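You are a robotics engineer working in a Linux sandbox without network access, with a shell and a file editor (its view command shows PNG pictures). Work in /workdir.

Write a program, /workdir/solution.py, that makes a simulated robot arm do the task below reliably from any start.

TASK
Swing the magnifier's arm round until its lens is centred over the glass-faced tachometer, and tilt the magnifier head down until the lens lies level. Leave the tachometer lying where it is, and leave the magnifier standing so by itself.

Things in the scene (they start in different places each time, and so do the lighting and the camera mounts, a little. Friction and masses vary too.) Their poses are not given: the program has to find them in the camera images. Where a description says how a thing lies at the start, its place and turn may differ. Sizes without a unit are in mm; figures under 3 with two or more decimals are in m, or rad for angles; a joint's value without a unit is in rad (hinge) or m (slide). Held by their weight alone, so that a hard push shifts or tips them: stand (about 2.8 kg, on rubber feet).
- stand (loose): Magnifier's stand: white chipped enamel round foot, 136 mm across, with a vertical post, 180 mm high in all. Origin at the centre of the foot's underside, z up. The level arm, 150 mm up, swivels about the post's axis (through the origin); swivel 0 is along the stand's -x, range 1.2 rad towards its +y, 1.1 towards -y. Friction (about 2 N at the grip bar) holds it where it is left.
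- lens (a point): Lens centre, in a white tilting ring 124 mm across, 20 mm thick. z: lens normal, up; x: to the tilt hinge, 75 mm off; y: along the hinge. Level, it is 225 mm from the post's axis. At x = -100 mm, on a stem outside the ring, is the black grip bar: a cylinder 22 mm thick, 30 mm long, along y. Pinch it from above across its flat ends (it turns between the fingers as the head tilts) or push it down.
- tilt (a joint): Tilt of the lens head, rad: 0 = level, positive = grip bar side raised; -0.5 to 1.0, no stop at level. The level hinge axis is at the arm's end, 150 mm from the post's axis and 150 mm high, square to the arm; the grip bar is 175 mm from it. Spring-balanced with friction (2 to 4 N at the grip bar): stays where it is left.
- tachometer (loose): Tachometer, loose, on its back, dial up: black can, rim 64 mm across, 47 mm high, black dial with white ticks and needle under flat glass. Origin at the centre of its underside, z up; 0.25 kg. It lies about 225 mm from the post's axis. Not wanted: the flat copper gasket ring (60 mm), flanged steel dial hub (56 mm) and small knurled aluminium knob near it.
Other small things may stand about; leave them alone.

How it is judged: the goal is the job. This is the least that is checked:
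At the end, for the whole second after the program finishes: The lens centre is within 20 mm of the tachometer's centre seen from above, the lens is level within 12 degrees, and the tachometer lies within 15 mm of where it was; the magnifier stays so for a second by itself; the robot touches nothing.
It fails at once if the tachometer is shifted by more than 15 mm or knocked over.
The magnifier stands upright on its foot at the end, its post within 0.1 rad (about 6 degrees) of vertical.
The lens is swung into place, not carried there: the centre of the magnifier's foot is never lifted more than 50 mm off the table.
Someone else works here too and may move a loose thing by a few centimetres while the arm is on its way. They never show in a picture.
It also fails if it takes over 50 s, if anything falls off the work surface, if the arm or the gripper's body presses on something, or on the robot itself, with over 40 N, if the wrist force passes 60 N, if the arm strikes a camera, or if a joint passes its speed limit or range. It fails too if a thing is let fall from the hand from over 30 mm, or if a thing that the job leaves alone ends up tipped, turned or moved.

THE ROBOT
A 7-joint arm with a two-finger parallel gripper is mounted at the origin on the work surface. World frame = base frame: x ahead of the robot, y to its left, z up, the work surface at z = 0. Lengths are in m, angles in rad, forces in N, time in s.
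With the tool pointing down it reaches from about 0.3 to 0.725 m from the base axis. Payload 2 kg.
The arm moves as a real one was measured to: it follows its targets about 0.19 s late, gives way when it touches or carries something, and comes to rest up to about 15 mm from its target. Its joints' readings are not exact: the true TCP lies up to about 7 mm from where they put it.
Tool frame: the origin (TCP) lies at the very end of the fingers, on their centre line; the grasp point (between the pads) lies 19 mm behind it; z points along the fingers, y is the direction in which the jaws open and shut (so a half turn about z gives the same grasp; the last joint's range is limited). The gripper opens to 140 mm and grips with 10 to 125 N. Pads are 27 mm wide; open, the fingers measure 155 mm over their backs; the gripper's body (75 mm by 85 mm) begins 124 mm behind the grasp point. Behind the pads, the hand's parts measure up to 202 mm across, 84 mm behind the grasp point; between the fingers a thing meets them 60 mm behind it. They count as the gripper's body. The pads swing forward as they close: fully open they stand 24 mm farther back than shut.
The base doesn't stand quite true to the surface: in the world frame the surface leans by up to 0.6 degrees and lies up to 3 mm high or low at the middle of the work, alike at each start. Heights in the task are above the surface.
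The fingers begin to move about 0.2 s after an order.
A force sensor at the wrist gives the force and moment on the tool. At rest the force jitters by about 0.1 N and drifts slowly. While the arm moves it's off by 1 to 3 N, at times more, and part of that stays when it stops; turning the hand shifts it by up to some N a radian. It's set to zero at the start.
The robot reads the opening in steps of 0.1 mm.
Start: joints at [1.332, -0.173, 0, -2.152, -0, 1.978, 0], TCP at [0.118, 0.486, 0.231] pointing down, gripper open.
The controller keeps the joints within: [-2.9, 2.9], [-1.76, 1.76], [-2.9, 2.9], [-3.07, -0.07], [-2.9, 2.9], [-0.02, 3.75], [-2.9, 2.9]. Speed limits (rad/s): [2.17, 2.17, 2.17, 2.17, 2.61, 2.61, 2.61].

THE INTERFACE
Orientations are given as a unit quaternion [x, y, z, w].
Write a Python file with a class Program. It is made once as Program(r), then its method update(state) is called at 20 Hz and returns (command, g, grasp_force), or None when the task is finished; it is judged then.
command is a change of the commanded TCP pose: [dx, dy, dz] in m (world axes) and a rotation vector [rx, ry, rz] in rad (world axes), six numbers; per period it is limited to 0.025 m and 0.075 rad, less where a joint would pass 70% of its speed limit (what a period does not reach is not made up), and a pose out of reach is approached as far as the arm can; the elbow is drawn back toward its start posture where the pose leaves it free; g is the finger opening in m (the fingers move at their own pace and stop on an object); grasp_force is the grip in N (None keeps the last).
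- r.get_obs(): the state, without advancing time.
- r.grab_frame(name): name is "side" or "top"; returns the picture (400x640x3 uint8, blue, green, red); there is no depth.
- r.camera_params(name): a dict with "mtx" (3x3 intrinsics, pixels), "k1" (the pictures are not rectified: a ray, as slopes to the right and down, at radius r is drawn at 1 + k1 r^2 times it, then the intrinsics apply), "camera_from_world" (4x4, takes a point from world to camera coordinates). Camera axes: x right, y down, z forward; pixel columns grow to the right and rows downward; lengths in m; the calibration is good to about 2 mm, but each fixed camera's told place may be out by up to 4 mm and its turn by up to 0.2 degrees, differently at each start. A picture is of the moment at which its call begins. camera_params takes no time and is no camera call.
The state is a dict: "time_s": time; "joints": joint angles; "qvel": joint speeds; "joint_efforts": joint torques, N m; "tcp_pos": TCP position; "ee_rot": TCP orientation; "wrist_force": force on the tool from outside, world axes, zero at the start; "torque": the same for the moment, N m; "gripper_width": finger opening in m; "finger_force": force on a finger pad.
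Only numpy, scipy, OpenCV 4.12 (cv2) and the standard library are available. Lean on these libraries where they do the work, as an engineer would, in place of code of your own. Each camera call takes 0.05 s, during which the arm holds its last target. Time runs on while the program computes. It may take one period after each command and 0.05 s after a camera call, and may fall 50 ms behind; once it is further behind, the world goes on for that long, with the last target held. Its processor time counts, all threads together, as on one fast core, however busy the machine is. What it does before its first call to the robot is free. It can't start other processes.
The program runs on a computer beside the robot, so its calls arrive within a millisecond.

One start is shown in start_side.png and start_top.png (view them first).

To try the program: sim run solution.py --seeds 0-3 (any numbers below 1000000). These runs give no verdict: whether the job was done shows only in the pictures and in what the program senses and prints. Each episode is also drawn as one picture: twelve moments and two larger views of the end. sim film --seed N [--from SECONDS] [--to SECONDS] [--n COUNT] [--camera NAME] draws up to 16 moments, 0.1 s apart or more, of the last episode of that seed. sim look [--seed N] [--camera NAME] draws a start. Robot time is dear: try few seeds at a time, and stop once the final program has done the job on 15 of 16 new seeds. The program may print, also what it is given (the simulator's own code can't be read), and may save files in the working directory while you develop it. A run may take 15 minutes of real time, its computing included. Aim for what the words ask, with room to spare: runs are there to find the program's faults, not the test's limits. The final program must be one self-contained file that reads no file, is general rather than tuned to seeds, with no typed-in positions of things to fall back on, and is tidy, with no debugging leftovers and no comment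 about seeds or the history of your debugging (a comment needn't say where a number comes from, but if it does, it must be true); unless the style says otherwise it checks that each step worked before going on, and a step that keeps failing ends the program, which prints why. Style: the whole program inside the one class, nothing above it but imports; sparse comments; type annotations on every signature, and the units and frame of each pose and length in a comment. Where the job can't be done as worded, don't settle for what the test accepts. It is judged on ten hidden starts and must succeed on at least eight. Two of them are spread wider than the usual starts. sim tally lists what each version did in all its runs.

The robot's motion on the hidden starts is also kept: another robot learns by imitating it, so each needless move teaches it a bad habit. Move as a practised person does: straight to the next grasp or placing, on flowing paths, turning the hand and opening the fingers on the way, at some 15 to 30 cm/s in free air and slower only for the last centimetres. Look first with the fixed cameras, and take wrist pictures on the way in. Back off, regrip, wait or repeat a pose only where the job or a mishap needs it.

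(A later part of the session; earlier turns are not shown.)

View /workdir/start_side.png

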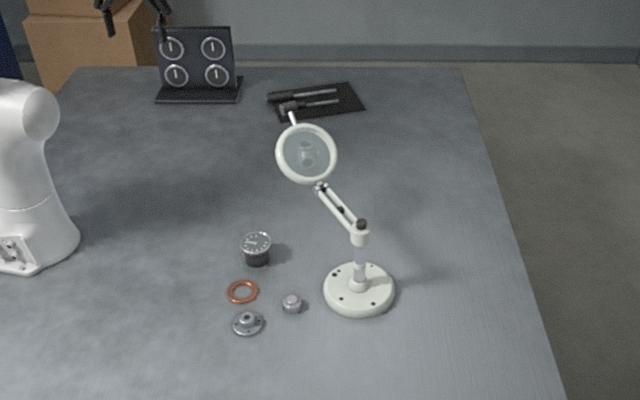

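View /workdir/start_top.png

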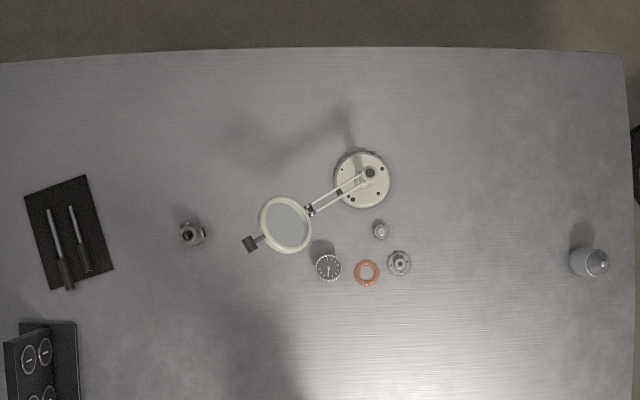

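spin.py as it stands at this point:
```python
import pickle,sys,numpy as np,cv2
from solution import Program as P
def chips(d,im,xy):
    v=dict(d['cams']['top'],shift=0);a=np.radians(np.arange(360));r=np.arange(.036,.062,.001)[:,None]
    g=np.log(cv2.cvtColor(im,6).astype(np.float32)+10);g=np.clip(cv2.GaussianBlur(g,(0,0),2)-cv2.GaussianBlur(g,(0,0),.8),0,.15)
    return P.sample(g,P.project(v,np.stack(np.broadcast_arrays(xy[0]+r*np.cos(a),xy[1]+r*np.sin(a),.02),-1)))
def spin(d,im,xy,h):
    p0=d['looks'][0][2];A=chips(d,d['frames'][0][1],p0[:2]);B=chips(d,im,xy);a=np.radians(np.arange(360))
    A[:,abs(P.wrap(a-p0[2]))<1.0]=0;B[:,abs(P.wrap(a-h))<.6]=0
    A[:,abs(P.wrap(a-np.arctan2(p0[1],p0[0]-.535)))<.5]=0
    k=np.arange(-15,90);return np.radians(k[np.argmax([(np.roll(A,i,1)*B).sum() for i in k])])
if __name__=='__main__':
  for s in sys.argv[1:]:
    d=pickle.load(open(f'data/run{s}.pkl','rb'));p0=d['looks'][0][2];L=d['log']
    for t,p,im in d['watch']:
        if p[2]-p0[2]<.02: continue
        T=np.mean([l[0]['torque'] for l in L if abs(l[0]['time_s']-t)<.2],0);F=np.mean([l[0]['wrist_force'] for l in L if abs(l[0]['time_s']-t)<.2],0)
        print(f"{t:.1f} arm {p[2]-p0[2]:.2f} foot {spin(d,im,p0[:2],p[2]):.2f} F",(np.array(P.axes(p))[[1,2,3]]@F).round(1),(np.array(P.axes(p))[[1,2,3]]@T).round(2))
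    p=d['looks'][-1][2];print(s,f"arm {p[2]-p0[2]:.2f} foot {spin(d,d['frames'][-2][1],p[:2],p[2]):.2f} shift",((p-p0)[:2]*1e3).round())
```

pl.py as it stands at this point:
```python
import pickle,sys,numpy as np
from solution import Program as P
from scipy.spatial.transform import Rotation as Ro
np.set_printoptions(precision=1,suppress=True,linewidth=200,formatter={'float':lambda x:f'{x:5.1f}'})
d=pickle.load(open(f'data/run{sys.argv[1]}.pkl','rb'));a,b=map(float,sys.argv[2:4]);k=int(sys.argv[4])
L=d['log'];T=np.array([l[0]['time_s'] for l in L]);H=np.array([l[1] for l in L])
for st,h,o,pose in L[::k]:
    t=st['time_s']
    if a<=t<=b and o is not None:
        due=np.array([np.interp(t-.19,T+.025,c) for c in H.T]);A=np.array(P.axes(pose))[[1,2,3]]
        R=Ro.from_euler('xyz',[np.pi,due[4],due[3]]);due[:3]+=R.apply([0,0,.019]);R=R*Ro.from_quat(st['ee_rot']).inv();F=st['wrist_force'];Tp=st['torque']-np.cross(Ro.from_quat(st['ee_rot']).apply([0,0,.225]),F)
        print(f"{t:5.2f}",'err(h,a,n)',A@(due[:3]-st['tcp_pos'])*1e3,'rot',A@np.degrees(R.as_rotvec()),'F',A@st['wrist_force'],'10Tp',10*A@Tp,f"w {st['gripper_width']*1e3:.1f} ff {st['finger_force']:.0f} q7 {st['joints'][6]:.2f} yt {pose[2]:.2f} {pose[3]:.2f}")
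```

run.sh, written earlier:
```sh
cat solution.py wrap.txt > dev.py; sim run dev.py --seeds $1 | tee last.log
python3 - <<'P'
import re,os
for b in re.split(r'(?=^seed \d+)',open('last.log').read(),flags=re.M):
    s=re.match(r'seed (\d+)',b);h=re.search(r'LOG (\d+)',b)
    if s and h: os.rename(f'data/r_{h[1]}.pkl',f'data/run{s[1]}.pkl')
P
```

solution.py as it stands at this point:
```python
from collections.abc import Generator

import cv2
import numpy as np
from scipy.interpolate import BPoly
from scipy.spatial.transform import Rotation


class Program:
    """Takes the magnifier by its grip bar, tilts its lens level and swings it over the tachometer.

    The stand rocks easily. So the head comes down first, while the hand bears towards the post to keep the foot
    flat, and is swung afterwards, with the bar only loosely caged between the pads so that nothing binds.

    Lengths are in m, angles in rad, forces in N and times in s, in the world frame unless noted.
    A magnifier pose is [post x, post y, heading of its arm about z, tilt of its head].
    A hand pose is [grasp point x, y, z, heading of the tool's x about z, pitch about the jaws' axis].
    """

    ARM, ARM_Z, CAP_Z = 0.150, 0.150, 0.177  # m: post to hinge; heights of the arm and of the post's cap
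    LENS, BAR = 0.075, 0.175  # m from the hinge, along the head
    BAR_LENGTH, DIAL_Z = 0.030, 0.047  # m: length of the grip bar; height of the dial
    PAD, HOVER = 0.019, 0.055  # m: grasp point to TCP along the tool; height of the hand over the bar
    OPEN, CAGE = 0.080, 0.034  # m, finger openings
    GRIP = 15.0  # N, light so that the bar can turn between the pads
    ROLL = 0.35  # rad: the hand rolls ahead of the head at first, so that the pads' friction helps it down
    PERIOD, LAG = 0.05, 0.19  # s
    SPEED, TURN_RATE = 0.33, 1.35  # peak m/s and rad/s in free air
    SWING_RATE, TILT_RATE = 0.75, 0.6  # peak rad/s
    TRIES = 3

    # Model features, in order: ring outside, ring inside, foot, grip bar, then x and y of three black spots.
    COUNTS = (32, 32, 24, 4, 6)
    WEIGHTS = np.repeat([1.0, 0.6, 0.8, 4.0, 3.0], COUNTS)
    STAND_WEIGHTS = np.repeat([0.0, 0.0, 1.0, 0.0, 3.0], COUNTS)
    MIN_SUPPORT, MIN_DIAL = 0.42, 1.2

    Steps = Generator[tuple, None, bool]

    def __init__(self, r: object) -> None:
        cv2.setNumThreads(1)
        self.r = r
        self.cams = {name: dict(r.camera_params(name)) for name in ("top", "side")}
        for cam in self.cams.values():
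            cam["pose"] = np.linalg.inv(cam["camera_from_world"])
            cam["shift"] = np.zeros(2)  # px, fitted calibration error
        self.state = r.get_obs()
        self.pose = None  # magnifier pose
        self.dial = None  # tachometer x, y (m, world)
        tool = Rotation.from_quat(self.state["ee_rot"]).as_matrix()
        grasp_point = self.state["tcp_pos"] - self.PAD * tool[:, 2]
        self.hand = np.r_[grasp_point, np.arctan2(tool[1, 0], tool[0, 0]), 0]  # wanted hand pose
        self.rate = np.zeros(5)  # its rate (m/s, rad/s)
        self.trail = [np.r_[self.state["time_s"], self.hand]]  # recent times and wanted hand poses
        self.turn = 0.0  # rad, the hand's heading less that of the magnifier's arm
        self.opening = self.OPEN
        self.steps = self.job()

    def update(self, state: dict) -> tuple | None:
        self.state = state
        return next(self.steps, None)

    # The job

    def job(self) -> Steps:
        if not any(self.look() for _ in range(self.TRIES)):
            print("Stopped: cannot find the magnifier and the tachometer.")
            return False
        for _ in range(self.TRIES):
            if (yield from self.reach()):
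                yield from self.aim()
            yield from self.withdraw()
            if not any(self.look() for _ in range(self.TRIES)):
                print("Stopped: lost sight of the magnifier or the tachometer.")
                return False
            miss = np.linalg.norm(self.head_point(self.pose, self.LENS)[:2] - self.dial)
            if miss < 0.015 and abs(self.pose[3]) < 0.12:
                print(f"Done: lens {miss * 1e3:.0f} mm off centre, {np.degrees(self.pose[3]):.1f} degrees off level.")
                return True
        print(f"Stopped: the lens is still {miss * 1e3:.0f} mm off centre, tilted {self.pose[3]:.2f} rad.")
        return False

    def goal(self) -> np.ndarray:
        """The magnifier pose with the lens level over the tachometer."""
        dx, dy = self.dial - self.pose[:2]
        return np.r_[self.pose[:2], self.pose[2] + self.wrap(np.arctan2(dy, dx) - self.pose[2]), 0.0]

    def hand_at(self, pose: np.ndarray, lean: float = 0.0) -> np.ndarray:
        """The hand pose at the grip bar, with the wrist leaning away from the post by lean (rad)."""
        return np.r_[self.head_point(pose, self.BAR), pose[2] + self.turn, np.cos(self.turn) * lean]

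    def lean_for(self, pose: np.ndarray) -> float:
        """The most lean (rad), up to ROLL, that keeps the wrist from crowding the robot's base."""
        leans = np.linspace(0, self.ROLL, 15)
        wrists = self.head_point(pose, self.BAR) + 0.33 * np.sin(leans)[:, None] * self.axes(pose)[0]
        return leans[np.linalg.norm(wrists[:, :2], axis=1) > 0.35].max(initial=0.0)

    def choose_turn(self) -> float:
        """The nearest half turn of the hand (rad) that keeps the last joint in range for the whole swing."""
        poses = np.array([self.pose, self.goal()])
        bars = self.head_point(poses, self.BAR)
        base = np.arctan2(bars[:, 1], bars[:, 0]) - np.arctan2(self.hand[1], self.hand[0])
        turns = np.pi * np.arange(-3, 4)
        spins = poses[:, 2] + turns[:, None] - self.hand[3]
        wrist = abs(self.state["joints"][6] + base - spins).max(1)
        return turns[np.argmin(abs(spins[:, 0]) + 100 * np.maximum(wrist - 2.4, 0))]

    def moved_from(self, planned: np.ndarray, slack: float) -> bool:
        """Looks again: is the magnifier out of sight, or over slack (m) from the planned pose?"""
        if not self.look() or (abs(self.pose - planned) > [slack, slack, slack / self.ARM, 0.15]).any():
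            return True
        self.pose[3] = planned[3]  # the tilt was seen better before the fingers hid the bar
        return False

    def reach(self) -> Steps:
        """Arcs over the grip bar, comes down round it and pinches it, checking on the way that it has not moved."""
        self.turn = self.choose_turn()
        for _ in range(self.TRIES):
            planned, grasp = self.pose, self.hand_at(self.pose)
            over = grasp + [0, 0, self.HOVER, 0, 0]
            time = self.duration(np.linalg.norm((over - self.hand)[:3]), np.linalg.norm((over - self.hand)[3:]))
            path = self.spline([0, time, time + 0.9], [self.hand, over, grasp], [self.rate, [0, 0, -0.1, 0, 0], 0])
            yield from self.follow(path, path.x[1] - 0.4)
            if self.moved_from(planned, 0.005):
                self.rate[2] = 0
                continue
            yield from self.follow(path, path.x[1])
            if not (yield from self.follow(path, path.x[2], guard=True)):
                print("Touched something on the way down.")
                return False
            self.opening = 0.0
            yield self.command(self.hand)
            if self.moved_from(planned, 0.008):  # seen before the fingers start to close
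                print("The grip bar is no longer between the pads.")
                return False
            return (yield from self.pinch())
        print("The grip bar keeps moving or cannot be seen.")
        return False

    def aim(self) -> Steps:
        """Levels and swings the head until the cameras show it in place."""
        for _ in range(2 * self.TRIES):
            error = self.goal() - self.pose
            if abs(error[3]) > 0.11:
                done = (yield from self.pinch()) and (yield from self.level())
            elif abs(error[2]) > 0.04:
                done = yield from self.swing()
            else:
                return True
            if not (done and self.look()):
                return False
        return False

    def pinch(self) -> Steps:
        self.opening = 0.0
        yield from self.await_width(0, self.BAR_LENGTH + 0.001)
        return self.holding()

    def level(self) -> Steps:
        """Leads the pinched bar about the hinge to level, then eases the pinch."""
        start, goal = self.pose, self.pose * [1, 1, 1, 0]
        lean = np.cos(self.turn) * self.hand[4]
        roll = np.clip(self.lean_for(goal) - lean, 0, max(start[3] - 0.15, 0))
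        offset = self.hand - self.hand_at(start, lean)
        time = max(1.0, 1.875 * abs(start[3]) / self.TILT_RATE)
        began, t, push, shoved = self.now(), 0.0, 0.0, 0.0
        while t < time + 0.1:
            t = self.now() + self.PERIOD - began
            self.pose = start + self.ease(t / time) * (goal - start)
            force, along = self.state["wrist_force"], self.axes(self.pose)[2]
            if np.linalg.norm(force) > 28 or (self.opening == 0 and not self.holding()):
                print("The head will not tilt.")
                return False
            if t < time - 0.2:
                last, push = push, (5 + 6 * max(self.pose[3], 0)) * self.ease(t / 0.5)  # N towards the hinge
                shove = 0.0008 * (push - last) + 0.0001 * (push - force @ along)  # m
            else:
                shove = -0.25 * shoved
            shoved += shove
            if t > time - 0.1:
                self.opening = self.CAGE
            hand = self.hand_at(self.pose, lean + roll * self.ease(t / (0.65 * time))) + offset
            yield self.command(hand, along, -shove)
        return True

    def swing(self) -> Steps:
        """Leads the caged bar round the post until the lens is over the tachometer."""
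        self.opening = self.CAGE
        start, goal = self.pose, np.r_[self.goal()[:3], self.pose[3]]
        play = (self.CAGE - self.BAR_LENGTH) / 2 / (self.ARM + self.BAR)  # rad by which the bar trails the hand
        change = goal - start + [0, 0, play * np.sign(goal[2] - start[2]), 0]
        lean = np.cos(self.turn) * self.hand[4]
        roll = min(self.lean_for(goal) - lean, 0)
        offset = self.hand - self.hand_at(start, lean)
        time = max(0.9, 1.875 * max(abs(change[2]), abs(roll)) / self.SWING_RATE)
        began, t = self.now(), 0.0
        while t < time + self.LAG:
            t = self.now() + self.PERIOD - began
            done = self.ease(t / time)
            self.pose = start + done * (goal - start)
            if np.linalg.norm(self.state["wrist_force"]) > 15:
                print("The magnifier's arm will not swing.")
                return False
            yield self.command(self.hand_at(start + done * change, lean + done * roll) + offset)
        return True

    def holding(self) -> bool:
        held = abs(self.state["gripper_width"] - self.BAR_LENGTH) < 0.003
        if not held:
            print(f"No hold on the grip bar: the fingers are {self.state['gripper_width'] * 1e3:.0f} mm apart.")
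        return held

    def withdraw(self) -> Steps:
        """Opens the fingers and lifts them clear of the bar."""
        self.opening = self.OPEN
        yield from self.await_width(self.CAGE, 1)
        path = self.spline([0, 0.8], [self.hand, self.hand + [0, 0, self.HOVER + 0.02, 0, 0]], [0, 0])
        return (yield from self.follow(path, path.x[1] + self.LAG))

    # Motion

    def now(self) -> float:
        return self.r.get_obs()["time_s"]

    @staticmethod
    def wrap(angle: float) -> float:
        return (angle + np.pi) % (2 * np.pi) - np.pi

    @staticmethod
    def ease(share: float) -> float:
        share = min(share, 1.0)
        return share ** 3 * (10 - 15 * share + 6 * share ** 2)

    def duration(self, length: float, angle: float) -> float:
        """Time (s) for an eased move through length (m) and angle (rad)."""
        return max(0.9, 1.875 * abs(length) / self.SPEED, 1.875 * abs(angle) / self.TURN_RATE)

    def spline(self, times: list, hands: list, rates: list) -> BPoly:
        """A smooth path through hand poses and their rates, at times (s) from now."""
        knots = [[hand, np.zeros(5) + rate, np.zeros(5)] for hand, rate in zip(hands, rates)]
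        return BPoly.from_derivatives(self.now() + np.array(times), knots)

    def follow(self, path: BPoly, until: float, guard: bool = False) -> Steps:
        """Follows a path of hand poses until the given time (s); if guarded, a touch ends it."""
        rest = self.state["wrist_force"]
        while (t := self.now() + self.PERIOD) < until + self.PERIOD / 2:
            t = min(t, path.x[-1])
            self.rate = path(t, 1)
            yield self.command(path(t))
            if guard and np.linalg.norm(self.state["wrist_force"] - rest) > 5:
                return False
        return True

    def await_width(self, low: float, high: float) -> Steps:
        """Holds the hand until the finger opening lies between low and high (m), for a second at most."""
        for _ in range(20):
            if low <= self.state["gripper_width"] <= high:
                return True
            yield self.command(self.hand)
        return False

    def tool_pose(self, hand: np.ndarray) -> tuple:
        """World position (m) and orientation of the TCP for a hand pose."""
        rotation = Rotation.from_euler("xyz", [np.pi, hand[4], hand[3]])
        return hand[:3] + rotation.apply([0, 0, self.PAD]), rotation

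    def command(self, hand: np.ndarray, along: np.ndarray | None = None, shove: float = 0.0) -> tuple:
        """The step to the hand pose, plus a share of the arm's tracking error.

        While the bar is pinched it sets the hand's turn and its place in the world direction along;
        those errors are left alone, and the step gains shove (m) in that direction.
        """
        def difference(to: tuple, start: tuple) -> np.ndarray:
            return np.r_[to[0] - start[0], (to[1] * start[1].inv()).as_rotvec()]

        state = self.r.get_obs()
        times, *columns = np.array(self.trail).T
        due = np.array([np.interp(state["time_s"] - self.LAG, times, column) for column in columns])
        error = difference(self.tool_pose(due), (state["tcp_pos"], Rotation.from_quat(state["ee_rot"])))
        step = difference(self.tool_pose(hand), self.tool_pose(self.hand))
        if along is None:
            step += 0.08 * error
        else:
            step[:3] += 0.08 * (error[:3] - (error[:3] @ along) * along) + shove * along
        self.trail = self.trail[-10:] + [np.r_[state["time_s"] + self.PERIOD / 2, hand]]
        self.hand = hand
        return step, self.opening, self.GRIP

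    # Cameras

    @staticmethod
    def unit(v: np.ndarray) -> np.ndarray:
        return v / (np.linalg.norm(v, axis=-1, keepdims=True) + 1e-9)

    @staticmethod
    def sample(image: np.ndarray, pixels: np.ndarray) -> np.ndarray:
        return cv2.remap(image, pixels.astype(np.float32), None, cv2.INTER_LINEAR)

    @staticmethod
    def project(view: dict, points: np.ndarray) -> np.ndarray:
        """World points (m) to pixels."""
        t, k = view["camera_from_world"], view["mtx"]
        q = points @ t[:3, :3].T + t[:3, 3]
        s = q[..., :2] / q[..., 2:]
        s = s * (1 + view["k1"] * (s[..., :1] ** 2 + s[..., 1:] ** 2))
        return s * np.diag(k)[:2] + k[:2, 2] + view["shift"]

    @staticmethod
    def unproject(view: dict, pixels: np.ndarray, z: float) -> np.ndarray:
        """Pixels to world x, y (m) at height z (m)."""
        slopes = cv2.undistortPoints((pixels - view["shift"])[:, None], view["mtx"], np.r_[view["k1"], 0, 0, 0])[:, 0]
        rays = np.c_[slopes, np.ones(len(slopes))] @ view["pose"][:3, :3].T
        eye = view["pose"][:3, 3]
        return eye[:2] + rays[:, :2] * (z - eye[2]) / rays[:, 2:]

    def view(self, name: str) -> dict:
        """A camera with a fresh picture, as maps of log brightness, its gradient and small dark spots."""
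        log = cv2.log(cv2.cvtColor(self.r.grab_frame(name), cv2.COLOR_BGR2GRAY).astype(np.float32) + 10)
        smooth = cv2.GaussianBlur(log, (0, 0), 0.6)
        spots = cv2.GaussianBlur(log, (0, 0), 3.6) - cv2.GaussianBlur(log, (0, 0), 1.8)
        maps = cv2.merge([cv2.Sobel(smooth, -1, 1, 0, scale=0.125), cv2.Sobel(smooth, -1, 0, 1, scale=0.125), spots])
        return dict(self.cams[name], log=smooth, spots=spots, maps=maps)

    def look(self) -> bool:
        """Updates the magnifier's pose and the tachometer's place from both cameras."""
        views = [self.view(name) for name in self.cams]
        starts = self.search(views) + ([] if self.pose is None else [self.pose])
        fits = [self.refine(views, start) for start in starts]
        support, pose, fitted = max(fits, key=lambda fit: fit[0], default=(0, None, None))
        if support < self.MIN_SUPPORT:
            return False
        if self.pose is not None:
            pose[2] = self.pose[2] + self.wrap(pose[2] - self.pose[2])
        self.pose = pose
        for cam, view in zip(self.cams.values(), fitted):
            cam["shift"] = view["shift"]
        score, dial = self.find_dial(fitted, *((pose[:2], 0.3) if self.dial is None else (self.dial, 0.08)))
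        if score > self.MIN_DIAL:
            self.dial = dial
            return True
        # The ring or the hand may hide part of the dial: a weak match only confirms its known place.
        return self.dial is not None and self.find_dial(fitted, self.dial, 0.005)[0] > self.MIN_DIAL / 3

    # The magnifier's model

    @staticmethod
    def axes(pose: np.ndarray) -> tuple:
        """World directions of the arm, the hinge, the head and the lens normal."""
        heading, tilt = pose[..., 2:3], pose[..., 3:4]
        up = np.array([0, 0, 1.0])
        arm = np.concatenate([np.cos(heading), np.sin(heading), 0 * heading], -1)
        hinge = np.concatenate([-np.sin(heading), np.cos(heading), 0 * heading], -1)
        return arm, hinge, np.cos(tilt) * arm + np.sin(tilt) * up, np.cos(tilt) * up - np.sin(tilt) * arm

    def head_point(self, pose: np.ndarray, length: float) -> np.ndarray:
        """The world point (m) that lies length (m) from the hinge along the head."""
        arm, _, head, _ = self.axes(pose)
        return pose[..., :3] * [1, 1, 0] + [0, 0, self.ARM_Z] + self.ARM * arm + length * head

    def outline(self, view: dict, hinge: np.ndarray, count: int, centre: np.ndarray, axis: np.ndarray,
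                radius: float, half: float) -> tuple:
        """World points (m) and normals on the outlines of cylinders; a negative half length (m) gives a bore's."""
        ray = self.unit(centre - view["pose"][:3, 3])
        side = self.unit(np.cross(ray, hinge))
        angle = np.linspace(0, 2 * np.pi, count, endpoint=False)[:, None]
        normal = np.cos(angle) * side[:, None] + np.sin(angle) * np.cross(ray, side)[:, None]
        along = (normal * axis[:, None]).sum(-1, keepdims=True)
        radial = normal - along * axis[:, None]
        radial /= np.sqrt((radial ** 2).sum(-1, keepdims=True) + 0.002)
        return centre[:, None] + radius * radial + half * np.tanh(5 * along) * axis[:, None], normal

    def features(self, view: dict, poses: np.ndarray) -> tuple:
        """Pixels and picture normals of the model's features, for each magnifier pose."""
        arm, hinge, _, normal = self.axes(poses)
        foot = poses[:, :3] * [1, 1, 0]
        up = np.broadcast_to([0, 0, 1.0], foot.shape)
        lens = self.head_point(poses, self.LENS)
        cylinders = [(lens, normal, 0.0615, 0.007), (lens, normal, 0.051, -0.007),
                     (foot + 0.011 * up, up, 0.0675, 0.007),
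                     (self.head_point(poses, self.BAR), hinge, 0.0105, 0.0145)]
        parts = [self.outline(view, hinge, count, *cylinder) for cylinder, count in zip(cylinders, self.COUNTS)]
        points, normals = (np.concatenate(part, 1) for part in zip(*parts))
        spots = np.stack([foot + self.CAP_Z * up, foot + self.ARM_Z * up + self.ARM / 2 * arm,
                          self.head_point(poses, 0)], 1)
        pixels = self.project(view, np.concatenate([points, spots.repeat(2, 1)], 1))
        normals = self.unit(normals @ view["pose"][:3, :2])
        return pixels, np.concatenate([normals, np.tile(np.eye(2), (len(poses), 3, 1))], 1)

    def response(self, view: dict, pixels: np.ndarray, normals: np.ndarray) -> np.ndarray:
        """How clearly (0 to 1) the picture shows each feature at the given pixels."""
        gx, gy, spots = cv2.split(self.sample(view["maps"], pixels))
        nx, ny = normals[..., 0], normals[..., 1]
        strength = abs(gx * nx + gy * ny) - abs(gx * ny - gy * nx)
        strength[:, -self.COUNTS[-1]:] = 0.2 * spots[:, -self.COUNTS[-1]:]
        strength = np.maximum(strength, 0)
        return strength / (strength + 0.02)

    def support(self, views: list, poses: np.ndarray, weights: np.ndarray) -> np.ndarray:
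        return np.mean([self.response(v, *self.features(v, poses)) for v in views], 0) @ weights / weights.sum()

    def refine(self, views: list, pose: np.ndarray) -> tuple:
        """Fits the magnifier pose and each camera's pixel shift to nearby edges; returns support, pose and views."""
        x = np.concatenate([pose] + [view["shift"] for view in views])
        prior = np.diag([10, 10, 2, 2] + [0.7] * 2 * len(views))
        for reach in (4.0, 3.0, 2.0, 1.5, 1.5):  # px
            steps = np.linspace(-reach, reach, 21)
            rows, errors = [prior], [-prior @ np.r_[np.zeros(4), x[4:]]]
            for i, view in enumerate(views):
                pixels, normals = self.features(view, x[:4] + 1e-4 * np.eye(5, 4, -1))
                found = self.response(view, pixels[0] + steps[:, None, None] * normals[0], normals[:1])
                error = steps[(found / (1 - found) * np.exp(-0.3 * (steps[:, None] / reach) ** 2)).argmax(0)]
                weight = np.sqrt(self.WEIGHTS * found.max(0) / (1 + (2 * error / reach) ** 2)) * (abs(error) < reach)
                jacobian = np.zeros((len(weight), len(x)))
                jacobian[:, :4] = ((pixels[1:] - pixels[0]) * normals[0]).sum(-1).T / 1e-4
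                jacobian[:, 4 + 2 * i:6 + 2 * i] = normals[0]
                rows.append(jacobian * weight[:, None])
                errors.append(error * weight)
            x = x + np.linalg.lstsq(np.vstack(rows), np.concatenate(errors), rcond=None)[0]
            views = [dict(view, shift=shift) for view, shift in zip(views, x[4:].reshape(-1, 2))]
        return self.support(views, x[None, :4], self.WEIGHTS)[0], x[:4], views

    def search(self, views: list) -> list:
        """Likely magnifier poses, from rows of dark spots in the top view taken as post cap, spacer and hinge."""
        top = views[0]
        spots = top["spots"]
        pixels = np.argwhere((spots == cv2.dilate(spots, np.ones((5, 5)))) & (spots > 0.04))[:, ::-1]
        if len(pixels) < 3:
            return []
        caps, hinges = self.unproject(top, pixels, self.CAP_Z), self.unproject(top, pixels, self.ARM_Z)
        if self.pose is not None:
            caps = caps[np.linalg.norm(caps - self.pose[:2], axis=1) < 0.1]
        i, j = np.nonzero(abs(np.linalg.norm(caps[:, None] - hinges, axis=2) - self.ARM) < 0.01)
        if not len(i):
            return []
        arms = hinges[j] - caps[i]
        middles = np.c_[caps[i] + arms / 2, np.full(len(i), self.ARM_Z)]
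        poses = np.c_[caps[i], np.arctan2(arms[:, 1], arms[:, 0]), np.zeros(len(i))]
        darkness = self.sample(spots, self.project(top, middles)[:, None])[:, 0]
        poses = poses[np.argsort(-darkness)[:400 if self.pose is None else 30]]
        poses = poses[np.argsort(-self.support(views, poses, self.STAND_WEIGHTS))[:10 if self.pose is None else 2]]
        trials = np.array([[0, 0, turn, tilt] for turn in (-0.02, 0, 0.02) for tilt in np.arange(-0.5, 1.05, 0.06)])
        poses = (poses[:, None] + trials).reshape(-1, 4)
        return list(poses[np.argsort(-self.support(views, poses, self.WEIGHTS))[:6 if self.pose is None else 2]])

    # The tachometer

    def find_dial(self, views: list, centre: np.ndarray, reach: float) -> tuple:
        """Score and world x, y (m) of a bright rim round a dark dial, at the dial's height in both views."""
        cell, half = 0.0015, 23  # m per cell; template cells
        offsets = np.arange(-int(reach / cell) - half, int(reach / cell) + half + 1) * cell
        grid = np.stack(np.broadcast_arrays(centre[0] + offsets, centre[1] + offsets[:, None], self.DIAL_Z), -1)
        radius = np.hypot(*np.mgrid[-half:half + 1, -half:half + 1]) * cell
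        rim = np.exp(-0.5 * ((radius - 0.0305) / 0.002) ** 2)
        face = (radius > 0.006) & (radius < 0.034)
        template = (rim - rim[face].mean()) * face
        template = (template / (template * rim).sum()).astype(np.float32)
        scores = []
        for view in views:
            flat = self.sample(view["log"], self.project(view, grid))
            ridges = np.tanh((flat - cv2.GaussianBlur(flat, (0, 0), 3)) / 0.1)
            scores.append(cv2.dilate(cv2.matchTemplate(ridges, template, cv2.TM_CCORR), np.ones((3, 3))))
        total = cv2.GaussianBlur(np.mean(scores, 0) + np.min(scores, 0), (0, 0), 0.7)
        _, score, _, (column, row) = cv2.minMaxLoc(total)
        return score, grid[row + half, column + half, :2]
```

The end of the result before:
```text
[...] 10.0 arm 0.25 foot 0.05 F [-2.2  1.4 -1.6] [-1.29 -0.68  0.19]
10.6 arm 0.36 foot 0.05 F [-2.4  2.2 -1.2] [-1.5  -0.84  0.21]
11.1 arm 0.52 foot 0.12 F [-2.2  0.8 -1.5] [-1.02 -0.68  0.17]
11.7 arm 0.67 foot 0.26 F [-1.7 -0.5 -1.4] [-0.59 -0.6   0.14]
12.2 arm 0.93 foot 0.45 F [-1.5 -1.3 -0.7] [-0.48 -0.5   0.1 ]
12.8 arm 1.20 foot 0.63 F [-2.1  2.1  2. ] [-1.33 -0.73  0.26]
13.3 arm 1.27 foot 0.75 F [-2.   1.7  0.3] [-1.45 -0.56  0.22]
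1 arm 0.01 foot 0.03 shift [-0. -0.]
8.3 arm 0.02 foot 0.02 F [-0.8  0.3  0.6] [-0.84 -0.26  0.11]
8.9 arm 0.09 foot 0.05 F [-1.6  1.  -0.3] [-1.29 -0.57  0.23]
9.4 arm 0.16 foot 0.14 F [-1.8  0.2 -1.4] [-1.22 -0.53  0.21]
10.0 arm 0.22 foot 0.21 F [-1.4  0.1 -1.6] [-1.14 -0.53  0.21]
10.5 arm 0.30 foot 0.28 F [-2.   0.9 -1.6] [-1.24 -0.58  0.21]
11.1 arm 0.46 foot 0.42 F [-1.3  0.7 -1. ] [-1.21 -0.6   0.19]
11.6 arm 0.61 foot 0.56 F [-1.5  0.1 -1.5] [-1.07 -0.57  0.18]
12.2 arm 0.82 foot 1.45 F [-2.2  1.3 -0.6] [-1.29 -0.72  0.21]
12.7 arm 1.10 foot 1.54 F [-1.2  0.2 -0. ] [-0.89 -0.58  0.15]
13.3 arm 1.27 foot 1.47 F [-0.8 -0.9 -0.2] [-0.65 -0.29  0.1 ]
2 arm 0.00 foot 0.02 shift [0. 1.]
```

```bash
cd /workdir; python3 - <<'E'
s=open('solution.py').read()
def rep(a,b):
    global s
    assert a in s,a
    s=s.replace(a,b)
rep("    SWING_RATE, TILT_RATE = 0.75, 0.6  # peak rad/s\n","    SWING_RATE, TILT_RATE = 0.3, 0.6  # peak rad/s; a brisker swing spins the foot instead of the swivel\n")
rep("        time = max(0.9, 1.875 * max(abs(change[2]), abs(roll)) / self.SWING_RATE)\n","""        ramp = 0.5  # s to gain or lose speed
        time = max(abs(change[2]) / self.SWING_RATE, abs(roll) / self.TILT_RATE, ramp + 0.1) + ramp
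        rate = 1 / (time - ramp)
        progress = BPoly.from_derivatives([0, ramp, time - ramp, time], [
            [0, 0, 0], [rate * ramp / 2, rate, 0], [1 - rate * ramp / 2, rate, 0], [1, 0, 0]])
""")
rep("""            done = self.ease(t / time)
            self.pose = start + done * (goal - start)
            if np.linalg.norm(self.state["wrist_force"]) > 15""","""            done = progress(min(t, time))
            self.pose = start + done * (goal - start)
            if np.linalg.norm(self.state["wrist_force"]) > 15""")
rep("        yield from self.await_width(self.CAGE, 1)\n","")
rep("abs(error[3]) > 0.11","abs(error[3]) > 0.12")
i=s.index("    def await_width");j=s.index("    def tool_pose");s=s[:i]+s[j:]
rep("""        yield from self.await_width(0, self.BAR_LENGTH + 0.001)
        return self.holding()""","""        deadline = self.now() + 1.0
        while self.state["gripper_width"] > self.BAR_LENGTH + 0.001 and self.now() < deadline:
            yield self.command(self.hand)
        return self.holding()""")
open('solution.py','w').write(s)
E
sed -i 's/WATCH=1/WATCH=0/' wrap.txt; bash run.sh 3-8 | grep -v -e LOG -e drawn; python3 spin.py 3 4 5 6 7 8
```

```text
seed 3: ran (16.44 s, 0.24 s of it while the program computed)
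  peaks (forces smoothed over 0.04 s; joint_speed as a share of its limit): {'wrist_N': 7.09, 'joint_speed': 0.61}
  printed:
    0.00-0.34 True pose [ 0.659 -0.029  2.157  0.528] dial [ 0.458 -0.14 ] R 0.230 sup [0.67, 0.66, 0.64, 0.67, 0.64, 0.63] ds 2.17
    3.14-3.24 True pose [ 0.659 -0.029  2.157  0.526] dial [ 0.458 -0.14 ] R 0.230 sup [0.67, 0.67, 0.67] ds 2.19
    4.49-4.59 True pose [ 0.659 -0.029  2.154  0.508] dial [ 0.458 -0.14 ] R 0.230 sup [0.61, 0.61, 0.64] ds 2.12
    6.69-6.79 True pose [ 0.658 -0.028  2.17   0.047] dial [ 0.458 -0.139] R 0.229 sup [0.72, 0.69, 0.75] ds 2.14
    12.44-12.54 True pose [ 0.656 -0.026  3.651  0.158] dial [ 0.458 -0.137] R 0.227 sup [0.67, 0.67, 0.65] ds 1.39
    13.94-14.04 True pose [ 0.656 -0.027  3.662  0.036] dial [ 0.458 -0.137] R 0.227 sup [0.64, 0.64, 0.65] ds 1.35
    15.04-15.14 True pose [ 0.655 -0.026  3.665 -0.   ] dial [ 0.458 -0.137] R 0.227 sup [0.71, 0.72, 0.72] ds 1.37
    Done: lens 3 mm off centre, -0.0 degrees off level.
seed 4: ran (13.12 s, 0.17 s of it while the program computed)
  peaks (forces smoothed over 0.04 s; joint_speed as a share of its limit): {'wrist_N': 5.08, 'joint_speed': 0.29}
  printed:
    0.00-0.27 True pose [ 0.752 -0.027  2.239  0.523] dial [ 0.533 -0.052] R 0.220 sup [0.75, 0.75, 0.75, 0.75, 0.75, 0.75] ds 2.08
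    2.97-3.07 True pose [ 0.752 -0.027  2.243  0.534] dial [ 0.533 -0.052] R 0.221 sup [0.61, 0.58, 0.6] ds 2.11
    4.32-4.42 True pose [ 0.752 -0.027  2.243  0.517] dial [ 0.533 -0.052] R 0.220 sup [0.61, 0.6, 0.61] ds 2.04
    6.47-6.57 True pose [ 0.752 -0.027  2.26   0.021] dial [ 0.533 -0.052] R 0.220 sup [0.69, 0.68, 0.69] ds 2.06
    10.62-10.72 True pose [ 0.75  -0.035  3.208  0.065] dial [ 0.533 -0.052] R 0.217 sup [0.6, 0.59, 0.58] ds 0.98
    11.72-11.82 True pose [ 0.75  -0.034  3.21   0.02 ] dial [ 0.533 -0.052] R 0.217 sup [0.64, 0.64, 0.63] ds 1.17
    Done: lens 9 mm off centre, 1.2 degrees off level.
seed 5: ran (14.84 s, 0.09 s of it while the program computed)
  peaks (forces smoothed over 0.04 s; joint_speed as a share of its limit): {'wrist_N': 6.72, 'joint_speed': 0.3}
  printed:
    0.00-0.19 True pose [ 0.682 -0.013  2.224  0.757] dial [ 0.471 -0.103] R 0.230 sup [0.7, 0.7, 0.7, 0.68, 0.68, 0.7] ds 2.35
    2.89-2.99 True pose [ 0.682 -0.013  2.221  0.731] dial [ 0.471 -0.103] R 0.230 sup [0.65, 0.65, 0.65] ds 2.27
    4.24-4.34 True pose [ 0.682 -0.013  2.213  0.717] dial [ 0.471 -0.103] R 0.229 sup [0.61, 0.58, 0.61] ds 2.29
    7.14-7.24 True pose [ 0.683 -0.013  2.24   0.01 ] dial [ 0.472 -0.103] R 0.229 sup [0.71, 0.71, 0.7] ds 1.94
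    12.34-12.44 True pose [ 0.683 -0.02   3.507 -0.029] dial [ 0.471 -0.101] R 0.227 sup [0.69, 0.7, 0.7] ds 1.55
    13.44-13.54 True pose [ 6.830e-01 -2.200e-02  3.504e+00  2.000e-03] dial [ 0.471 -0.1  ] R 0.227 sup [0.71, 0.71, 0.72] ds 1.60
    Done: lens 3 mm off centre, 0.1 degrees off level.
seed 6: ran (12.53 s, 0.13 s of it while the program computed)
  peaks (forces smoothed over 0.04 s; joint_speed as a share of its limit): {'wrist_N': 5.38, 'joint_speed': 0.3}
  printed:
    0.00-0.23 True pose [ 0.708 -0.072  2.376  0.505] dial [ 0.487 -0.105] R 0.223 sup [0.63, 0.63, 0.63, 0.62, 0.61, 0.63] ds 1.93
    2.73-2.83 True pose [ 0.708 -0.072  2.378  0.533] dial [ 0.486 -0.105] R 0.225 sup [0.65, 0.66, 0.65] ds 1.81
    4.08-4.18 True pose [ 0.709 -0.073  2.381  0.546] dial [ 0.487 -0.105] R 0.224 sup [0.58, 0.6, 0.58] ds 1.71
    6.18-6.28 True pose [ 0.708 -0.072  2.393  0.061] dial [ 0.486 -0.105] R 0.225 sup [0.6, 0.59, 0.6] ds 1.60
    10.03-10.13 True pose [ 0.705 -0.076  3.277  0.081] dial [ 0.486 -0.105] R 0.221 sup [0.56, 0.53, 0.56] ds 1.20
    11.13-11.23 True pose [ 0.704 -0.076  3.275  0.075] dial [ 0.486 -0.103] R 0.220 sup [0.57, 0.58, 0.56] ds 1.25
    Done: lens 5 mm off centre, 4.3 degrees off level.
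seed 7: ran (14.96 s, 0.16 s of it while the program computed)
  peaks (forces smoothed over 0.04 s; joint_speed as a share of its limit): {'wrist_N': 6.78, 'joint_speed': 0.33}
  printed:
    0.00-0.26 True pose [ 0.704 -0.153  1.86   0.667] dial [ 0.48  -0.148] R 0.224 sup [0.68, 0.67, 0.54, 0.68, 0.67, 0.59] ds 2.41
    3.51-3.61 True pose [ 0.703 -0.152  1.859  0.678] dial [ 0.479 -0.148] R 0.224 sup [0.61, 0.59, 0.63] ds 2.33
    4.86-4.96 True pose [ 0.702 -0.151  1.852  0.683] dial [ 0.479 -0.148] R 0.223 sup [0.61, 0.62, 0.62] ds 2.34
    7.46-7.56 True pose [ 0.703 -0.152  1.877  0.009] dial [ 0.479 -0.148] R 0.224 sup [0.69, 0.71, 0.71] ds 2.31
    12.46-12.56 True pose [ 0.697 -0.159  3.098 -0.018] dial [ 0.48  -0.148] R 0.217 sup [0.65, 0.69, 0.7] ds 1.34
    13.56-13.66 True pose [ 0.697 -0.159  3.094 -0.005] dial [ 0.479 -0.147] R 0.218 sup [0.73, 0.72, 0.75] ds 1.44
    Done: lens 7 mm off centre, -0.3 degrees off level.
seed 8: ran (14.02 s, 0.07 s of it while the program computed)
  peaks (forces smoothed over 0.04 s; joint_speed as a share of its limit): {'wrist_N': 5.21, 'joint_speed': 0.29}
  printed:
    0.00-0.17 True pose [ 0.701 -0.032  2.311  0.572] dial [ 0.503 -0.134] R 0.223 sup [0.68, 0.67, 0.67, 0.62, 0.67, 0.66] ds 2.45
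    2.77-2.87 True pose [ 0.7   -0.031  2.313  0.576] dial [ 0.503 -0.134] R 0.223 sup [0.66, 0.65, 0.65] ds 2.41
    4.12-4.22 True pose [ 0.7   -0.031  2.316  0.575] dial [ 0.503 -0.134] R 0.223 sup [0.63, 0.62, 0.62] ds 2.38
    6.42-6.52 True pose [ 0.701 -0.031  2.336  0.036] dial [ 0.503 -0.134] R 0.223 sup [0.73, 0.65, 0.73] ds 2.40
    11.52-11.62 True pose [ 0.703 -0.041  3.584  0.048] dial [ 0.501 -0.132] R 0.221 sup [0.59, 0.59, 0.57] ds 1.26
    12.62-12.72 True pose [ 0.702 -0.039  3.588  0.036] dial [ 0.503 -0.131] R 0.219 sup [0.62, 0.61, 0.62] ds 1.44
    Done: lens 7 mm off centre, 2.1 degrees off level.
6 run
3 arm 1.51 foot 1.03 shift [-3.  3.]
4 arm 0.97 foot 0.98 shift [-3. -7.]
5 arm 1.28 foot 1.08 shift [ 1. -9.]
6 arm 0.90 foot 0.75 shift [-3. -4.]
7 arm 1.23 foot 1.22 shift [-7. -6.]
8 arm 1.28 foot 1.26 shift [ 1. -8.]
```

```bash
cd /workdir; python3 pl.py 3 6.5 12.6 4; cat > exp.txt <<'E'

_P2=Program
class Program(_P2):
    SWING_RATE=0.12
    def swing(s):
        s.z0=s.now(); s.sw=True
        r=yield from super().swing(); s.sw=False
        return r
    sw=False
    def hand_at(s,pose,lean=0.):
        h=super().hand_at(pose,lean)
        if s.sw: h[2]-=min(.002*(s.now()-s.z0),.015)
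        return h
E
bash run.sh 4 exp.txt | grep Done; bash run.sh 7-8 exp.txt | grep Done; python3 spin.py 4 7 8;  python3 pl.py 7 7.4 19 10
```

```text
 6.54 err(h,a,n) [  0.6  -1.7   0.2] rot [  2.5   1.1  -1.2] F [ -1.3   1.5   3.0] 10Tp [ -5.8  -2.1   2.0] w 29.6 ff 15 q7 1.83 yt 2.15 0.00
 6.84 err(h,a,n) [ -2.4  -4.1   5.7] rot [  2.1   0.8  -0.8] F [ -1.1  -0.7   0.7] 10Tp [ -6.5  -1.6   0.8] w 34.0 ff 1 q7 1.85 yt 2.17 0.05
 7.04 err(h,a,n) [ -1.7  -4.1   5.7] rot [  2.0   0.9  -0.7] F [ -0.4  -0.8   0.6] 10Tp [ -8.1  -1.7   0.7] w 34.0 ff 0 q7 1.85 yt 2.19 0.05
 7.24 err(h,a,n) [  3.9  -3.5   6.2] rot [  1.4   0.8  -0.3] F [ -2.3  -0.5   1.5] 10Tp [ -8.3  -1.2   0.5] w 34.0 ff 1 q7 1.85 yt 2.25 0.05
 7.44 err(h,a,n) [ 11.0  -2.4   7.7] rot [  0.6   0.4   1.3] F [ -2.1   0.2   1.3] 10Tp [ -7.9  -2.4   0.7] w 34.0 ff 1 q7 1.85 yt 2.30 0.05
 7.64 err(h,a,n) [ 11.1  -2.3   7.3] rot [  0.2  -0.1   1.7] F [ -1.6  -0.6  -0.1] 10Tp [ -8.1  -3.4   1.2] w 34.0 ff 1 q7 1.81 yt 2.36 0.05
 7.84 err(h,a,n) [  6.6  -2.8   7.1] rot [  0.2  -0.5   1.4] F [ -0.1  -1.0  -1.3] 10Tp [ -9.7  -6.7   2.4] w 34.0 ff 1 q7 1.76 yt 2.42 0.05
 8.04 err(h,a,n) [  1.7  -3.3   6.9] rot [  0.4  -0.6   0.9] F [ -1.4  -0.5  -2.5] 10Tp [ -8.8  -3.5   1.2] w 34.0 ff 1 q7 1.68 yt 2.48 0.05
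 8.24 err(h,a,n) [ -1.0  -3.4   5.4] rot [  0.6  -0.6   0.5] F [ -1.6   0.0  -2.6] 10Tp [ -8.3  -3.1   1.2] w 34.0 ff 1 q7 1.60 yt 2.54 0.05
 8.44 err(h,a,n) [ -1.6  -3.2   2.6] rot [  0.6  -0.3   0.2] F [ -2.0  -0.6  -1.8] 10Tp [-10.2  -2.7   0.9] w 34.0 ff 1 q7 1.52 yt 2.60 0.05
 8.64 err(h,a,n) [ -2.1  -2.7   0.8] rot [  0.6  -0.2   0.1] F [ -2.2   0.6  -2.1] 10Tp [ -8.0  -2.1   0.9] w 34.0 ff 1 q7 1.43 yt 2.66 0.05
 8.84 err(h,a,n) [ -2.8  -2.4   0.1] rot [  0.6  -0.1  -0.0] F [ -2.0   1.0  -2.5] 10Tp [ -7.1  -2.4   1.1] w 34.0 ff 1 q7 1.34 yt 2.72 0.05
 9.04 err(h,a,n) [ -3.5  -2.1  -0.1] rot [  0.6  -0.1  -0.1] F [ -3.2   0.2  -2.5] 10Tp [ -8.8   0.2  -0.1] w 34.0 ff 1 q7 1.25 yt 2.78 0.05
 9.24 err(h,a,n) [ -2.9  -1.6  -0.1] rot [  0.6   0.1  -0.2] F [ -2.0   1.0  -2.0] 10Tp [ -8.9  -2.6   1.1] w 34.0 ff 1 q7 1.15 yt 2.84 0.05
 9.44 err(h,a,n) [ -3.2   2.2  -0.9] rot [ -0.2   0.3  -0.3] F [ -2.8   3.6  -0.1] 10Tp [ -8.6  -3.8   1.8] w 34.0 ff 1 q7 1.07 yt 2.90 0.05
 9.64 err(h,a,n) [-15.2   5.6  -1.7] rot [ -0.4  -1.1   0.2] F [ -2.3   0.7  -0.4] 10Tp [ -8.0  -2.5   0.7] w 34.0 ff 1 q7 1.07 yt 2.96 0.05
 9.84 err(h,a,n) [-17.9   4.1  -1.1] rot [ -0.2  -1.8   0.6] F [ -0.7  -1.6   1.2] 10Tp [ -6.7  -4.6   1.1] w 34.0 ff 1 q7 1.06 yt 3.02 0.05
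10.04 err(h,a,n) [-16.2  -2.4   3.8] rot [  1.0  -2.4   0.7] F [ -1.9  -1.2  -0.5] 10Tp [ -5.4  -0.9  -0.3] w 34.0 ff 1 q7 1.01 yt 3.08 0.05
10.24 err(h,a,n) [  3.0  -4.7  -2.9] rot [  1.4   1.0  -0.4] F [  0.9  -0.8  -0.2] 10Tp [ -9.4  -3.0   0.8] w 34.0 ff 0 q7 0.89 yt 3.14 0.05
10.44 err(h,a,n) [  8.8  -2.4  -8.8] rot [  0.6   2.7  -1.1] F [ -1.2   0.6  -2.9] 10Tp [ -3.5  -2.8   0.8] w 34.0 ff 1 q7 0.73 yt 3.20 0.05
10.64 err(h,a,n) [  3.6  -4.5  -9.2] rot [  0.1   2.2  -0.6] F [ -1.2  -0.6  -2.0] 10Tp [ -4.3  -1.7   0.4] w 34.0 ff 1 q7 0.57 yt 3.26 0.05
10.84 err(h,a,n) [  5.4  -5.6  -7.7] rot [ -0.3   2.0  -0.4] F [ -1.6  -0.5   0.7] 10Tp [ -6.2  -0.7  -0.2] w 34.0 ff 1 q7 0.43 yt 3.32 0.05
11.04 err(h,a,n) [ 11.9  -4.6  -4.0] rot [ -0.5   2.0  -0.7] F [ -2.2   1.5   2.0] 10Tp [ -7.5  -1.6   0.5] w 34.0 ff 1 q7 0.31 yt 3.38 0.05
11.24 err(h,a,n) [ 12.7  -0.5  -0.1] rot [ -0.8   1.2  -0.7] F [ -3.1   2.2   2.1] 10Tp [ -7.7  -0.4  -0.0] w 34.0 ff 1 q7 0.21 yt 3.44 0.05
11.44 err(h,a,n) [ 10.0   2.3   3.6] rot [ -1.1   0.4  -0.4] F [ -2.8   1.9   0.9] 10Tp [ -8.4  -0.9   0.2] w 34.0 ff 1 q7 0.10 yt 3.50 0.05
11.64 err(h,a,n) [  6.7   1.9   3.1] rot [ -1.5   0.1  -0.2] F [ -1.0  -0.1  -1.3] 10Tp [ -9.1  -4.2   1.5] w 34.0 ff 1 q7 -0.01 yt 3.56 0.05
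11.84 err(h,a,n) [  1.2   1.5   2.7] rot [ -1.8  -0.6   0.1] F [ -2.5   0.2  -2.3] 10Tp [ -9.0  -1.1   0.3] w 34.0 ff 1 q7 -0.12 yt 3.61 0.05
12.04 err(h,a,n) [  0.9   1.3   2.7] rot [ -1.6  -0.4   0.0] F [ -1.5   0.5  -2.4] 10Tp [ -8.6  -2.2   1.0] w 34.0 ff 1 q7 -0.22 yt 3.64 0.05
12.24 err(h,a,n) [ -1.3   1.2   2.3] rot [ -0.9  -0.1  -0.4] F [ -1.4   1.0  -1.4] 10Tp [ -9.4  -1.7   1.0] w 34.0 ff 1 q7 -0.29 yt 3.64 0.05
12.44 err(h,a,n) [ -3.3   2.7   1.9] rot [ -0.4   0.1  -0.8] F [ -1.5   2.0  -0.7] 10Tp [ -9.3  -1.9   1.4] w 34.0 ff 1 q7 -0.33 yt 3.65 0.16
    Done: lens 5 mm off centre, 1.3 degrees off level.
    Done: lens 4 mm off centre, -0.3 degrees off level.
    Done: lens 3 mm off centre, 1.9 degrees off level.
4 arm 1.01 foot 1.03 shift [-1.  5.]
7 arm 1.27 foot 1.26 shift [-2.  6.]
8 arm 1.29 foot 1.29 shift [1. 0.]
 7.95 err(h,a,n) [  0.9  -4.9   6.4] rot [  0.8   0.6  -0.1] F [ -0.9   1.1   0.5] 10Tp [ -9.5  -2.3   1.0] w 34.0 ff 1 q7 1.86 yt 1.91 0.01
 8.45 err(h,a,n) [  6.4  -1.6   6.2] rot [ -0.3  -0.0   1.5] F [ -1.9   1.3  -0.8] 10Tp [ -9.0  -1.6   0.6] w 34.0 ff 1 q7 1.85 yt 1.97 0.01
 8.95 err(h,a,n) [  0.2  -0.8   2.8] rot [ -0.3  -0.3   0.6] F [ -1.3   0.3  -0.9] 10Tp [ -9.8  -2.2   0.8] w 34.0 ff 1 q7 1.79 yt 2.03 0.01
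 9.45 err(h,a,n) [ -1.1   0.0   0.3] rot [  0.0  -0.1   0.1] F [ -0.5   0.7  -1.3] 10Tp [ -8.3  -3.9   1.5] w 34.0 ff 1 q7 1.72 yt 2.09 0.01
 9.95 err(h,a,n) [ -0.5   0.3  -0.6] rot [  0.1   0.0   0.0] F [ -1.3   0.0  -0.2] 10Tp [-10.2  -2.2   0.8] w 34.0 ff 1 q7 1.66 yt 2.15 0.01
10.45 err(h,a,n) [ -0.0   0.5  -1.4] rot [  0.1   0.1  -0.0] F [ -1.5   0.0   0.3] 10Tp [ -9.3  -1.9   0.6] w 34.0 ff 1 q7 1.60 yt 2.21 0.01
10.95 err(h,a,n) [  0.2   0.5  -2.1] rot [  0.0   0.2  -0.0] F [ -1.4   0.1   0.5] 10Tp [ -7.9  -1.6   0.5] w 34.0 ff 1 q7 1.53 yt 2.27 0.01
11.45 err(h,a,n) [ -0.3   0.8  -1.4] rot [ -0.0   0.1  -0.1] F [ -0.9  -0.0   1.3] 10Tp [ -7.7  -2.7   0.7] w 34.0 ff 1 q7 1.45 yt 2.33 0.01
11.95 err(h,a,n) [ -0.6   1.1  -0.7] rot [ -0.2  -0.1  -0.2] F [ -1.6   0.1   1.1] 10Tp [ -7.5  -1.1   0.2] w 34.0 ff 1 q7 1.36 yt 2.39 0.01
12.45 err(h,a,n) [ -1.0   1.6  -0.8] rot [ -0.6  -0.4  -0.4] F [ -0.6   0.6   1.6] 10Tp [ -7.2  -3.4   0.9] w 34.0 ff 1 q7 1.27 yt 2.45 0.01
12.95 err(h,a,n) [ -2.0   2.2  -0.8] rot [ -0.6  -0.5  -0.3] F [ -1.1   0.9   1.5] 10Tp [ -5.6  -2.3   0.6] w 34.0 ff 1 q7 1.16 yt 2.51 0.01
13.45 err(h,a,n) [ -1.5   1.4  -0.7] rot [ -0.1  -0.2  -0.1] F [ -1.1  -1.0   1.2] 10Tp [ -7.3  -2.0   0.3] w 34.0 ff 1 q7 1.04 yt 2.57 0.01
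13.95 err(h,a,n) [ -0.9   0.1  -0.2] rot [  0.2  -0.1  -0.0] F [ -0.7   0.1   0.4] 10Tp [ -4.4  -2.8   0.6] w 34.0 ff 1 q7 0.92 yt 2.63 0.01
14.45 err(h,a,n) [ -0.6  -0.8  -0.1] rot [  0.2  -0.1  -0.0] F [ -0.9   0.0  -0.0] 10Tp [ -4.7  -2.3   0.4] w 34.0 ff 1 q7 0.80 yt 2.69 0.01
14.95 err(h,a,n) [ -0.7  -1.2   0.1] rot [  0.3  -0.0  -0.0] F [ -1.0  -0.1   1.7] 10Tp [ -6.3  -2.4   0.6] w 34.0 ff 1 q7 0.67 yt 2.75 0.01
15.45 err(h,a,n) [ -0.4  -1.1   0.5] rot [  0.2   0.0  -0.0] F [ -2.0   0.8   0.6] 10Tp [ -4.8  -0.2   0.2] w 34.0 ff 1 q7 0.55 yt 2.81 0.01
15.95 err(h,a,n) [  0.3  -0.4   0.8] rot [  0.0   0.2  -0.1] F [ -0.8   1.4   1.2] 10Tp [ -4.7  -3.1   0.7] w 34.0 ff 1 q7 0.43 yt 2.87 0.01
16.45 err(h,a,n) [  0.7   0.7   1.3] rot [ -0.2   0.2  -0.0] F [ -1.0   0.4   0.9] 10Tp [ -7.2  -2.7   0.7] w 34.0 ff 1 q7 0.30 yt 2.93 0.01
16.95 err(h,a,n) [  1.0   0.5   1.5] rot [ -0.6   0.3   0.0] F [ -1.4  -0.6   1.1] 10Tp [ -4.2  -0.8   0.0] w 34.0 ff 1 q7 0.17 yt 2.99 0.01
17.45 err(h,a,n) [  2.5  -2.7   0.2] rot [ -0.3   0.3  -0.0] F [ -0.7  -1.0  -0.9] 10Tp [ -4.9  -2.3   0.4] w 34.0 ff 1 q7 0.04 yt 3.05 0.01
17.95 err(h,a,n) [  3.1  -4.2  -1.0] rot [ -0.1   0.3  -0.1] F [ -1.9  -0.1   0.1] 10Tp [ -7.0  -0.6   0.4] w 34.0 ff 1 q7 -0.10 yt 3.11 0.01
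18.45 err(h,a,n) [ -1.1  -3.1  -0.3] rot [  0.2   0.3  -0.0] F [ -0.8   1.6   0.8] 10Tp [ -4.2  -2.4   0.7] w 34.0 ff 1 q7 -0.22 yt 3.12 0.01
```

```bash
cd /workdir; cat > exp.txt <<'E'

_P2=Program
class Program(_P2):
    def swing(s):
        s.opening=0.; start=s.pose; lean=np.cos(s.turn)*s.hand[4]; off=s.hand-s.hand_at(start,lean); t0=s.now(); push=0
        T=np.arange(0,9,.01); w=np.interp(T,[0,.8,1.2,6.4,6.8],[0,0,.2,.2,0]); A=np.cumsum(w)*.01
        while (t:=s.now()-t0+.05)<7:
            s.pose=start+[0,0,np.interp(t,T,A),np.interp(t,[3.8,4.2,7],[0,.05,.25])]
            along=s.axes(s.pose)[2]; last,push=push,np.interp(t,[.2,.8,3.4,4],[0,4.5,4.5,0])
            yield s.command(s.hand_at(s.pose,lean)+off,along,-(0.0008*(push-last)+0.0001*(push-s.state['wrist_force']@along)))
        s.look()
        yield None
E
sed -i 's/WATCH=0/WATCH=1/' wrap.txt; bash run.sh 4 exp.txt | tail -4; bash run.sh 7 exp.txt |tail -4; python3 spin.py 4 7
```

```text
    13.52-13.62 True pose [ 0.756 -0.04   3.32   0.259] dial [ 0.533 -0.052] R 0.223 sup [0.58, 0.58, 0.58] ds 0.86
    LOG 34607
seed 4 drawn, picture: /workdir/pics/film_48_4.png
1 run
    14.51-14.61 True pose [ 0.699 -0.171  2.936  0.278] dial [ 0.479 -0.147] R 0.222 sup [0.62, 0.62, 0.5] ds 1.47
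    LOG 36528
seed 7 drawn, picture: /workdir/pics/film_49_7.png
1 run
7.9 arm 0.08 foot 0.05 F [-1.3  2.   1.7] [-1.23 -0.2   0.01]
8.4 arm 0.19 foot 0.12 F [-2.2  3.5 -0.8] [-1.63 -0.71  0.18]
9.0 arm 0.30 foot 0.24 F [-3.2  2.1 -1.7] [-1.53 -0.86  0.4 ]
9.5 arm 0.41 foot 0.35 F [-3.1  2.  -1.7] [-1.6  -0.83  0.39]
10.1 arm 0.52 foot 0.65 F [-2.2  2.5 -1.9] [-1.66 -0.79  0.29]
10.6 arm 0.63 foot 0.66 F [-2.   0.6 -3.1] [-1.28 -0.72  0.22]
11.2 arm 0.74 foot 0.58 F [-2.2  0.3 -2.9] [-1.34 -0.45  0.15]
11.7 arm 0.85 foot 0.59 F [-1.8  0.  -3.7] [-1.48 -0.26  0.03]
12.3 arm 0.96 foot 0.63 F [-1.  -1.7 -3.4] [-1.04  0.04 -0.22]
12.8 arm 1.07 foot 0.59 F [-0.9 -1.7 -3.4] [-1.2   0.13 -0.41]
13.4 arm 1.14 foot 0.59 F [-0.8 -0.5 -3.6] [-1.61  0.21 -0.44]
4 arm 1.08 foot 1.08 shift [  3. -14.]
8.9 arm 0.09 foot 0.03 F [-1.6  2.2 -1.9] [-1.69 -0.56  0.18]
9.5 arm 0.20 foot 0.16 F [-1.7  2.2 -3.3] [-1.86 -0.78  0.4 ]
10.0 arm 0.31 foot 0.26 F [-2.3  2.  -3.3] [-1.97 -0.87  0.6 ]
10.6 arm 0.42 foot 0.26 F [-1.7  2.2 -2.7] [-1.91 -0.88  0.57]
11.1 arm 0.53 foot 0.51 F [-2.   1.9 -3.1] [-1.77 -0.83  0.45]
11.7 arm 0.64 foot 0.42 F [-1.3  0.1 -3.4] [-1.35 -0.72  0.41]
12.2 arm 0.75 foot 0.42 F [-1.8  0.1 -3.3] [-1.37 -0.68  0.38]
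12.8 arm 0.86 foot 0.38 F [-1.5  0.3 -3.1] [-1.3  -0.5   0.22]
13.3 arm 0.97 foot 0.38 F [-0.4  0.3 -3.1] [-1.48  0.02 -0.13]
13.9 arm 1.08 foot 0.42 F [ 0.3 -0.2 -3.8] [-1.44  0.19 -0.31]
14.4 arm 1.14 foot 0.40 F [ 0.6 -0.7 -3.8] [-1.4   0.24 -0.43]
7 arm 1.08 foot 1.10 shift [ -4. -18.]
```

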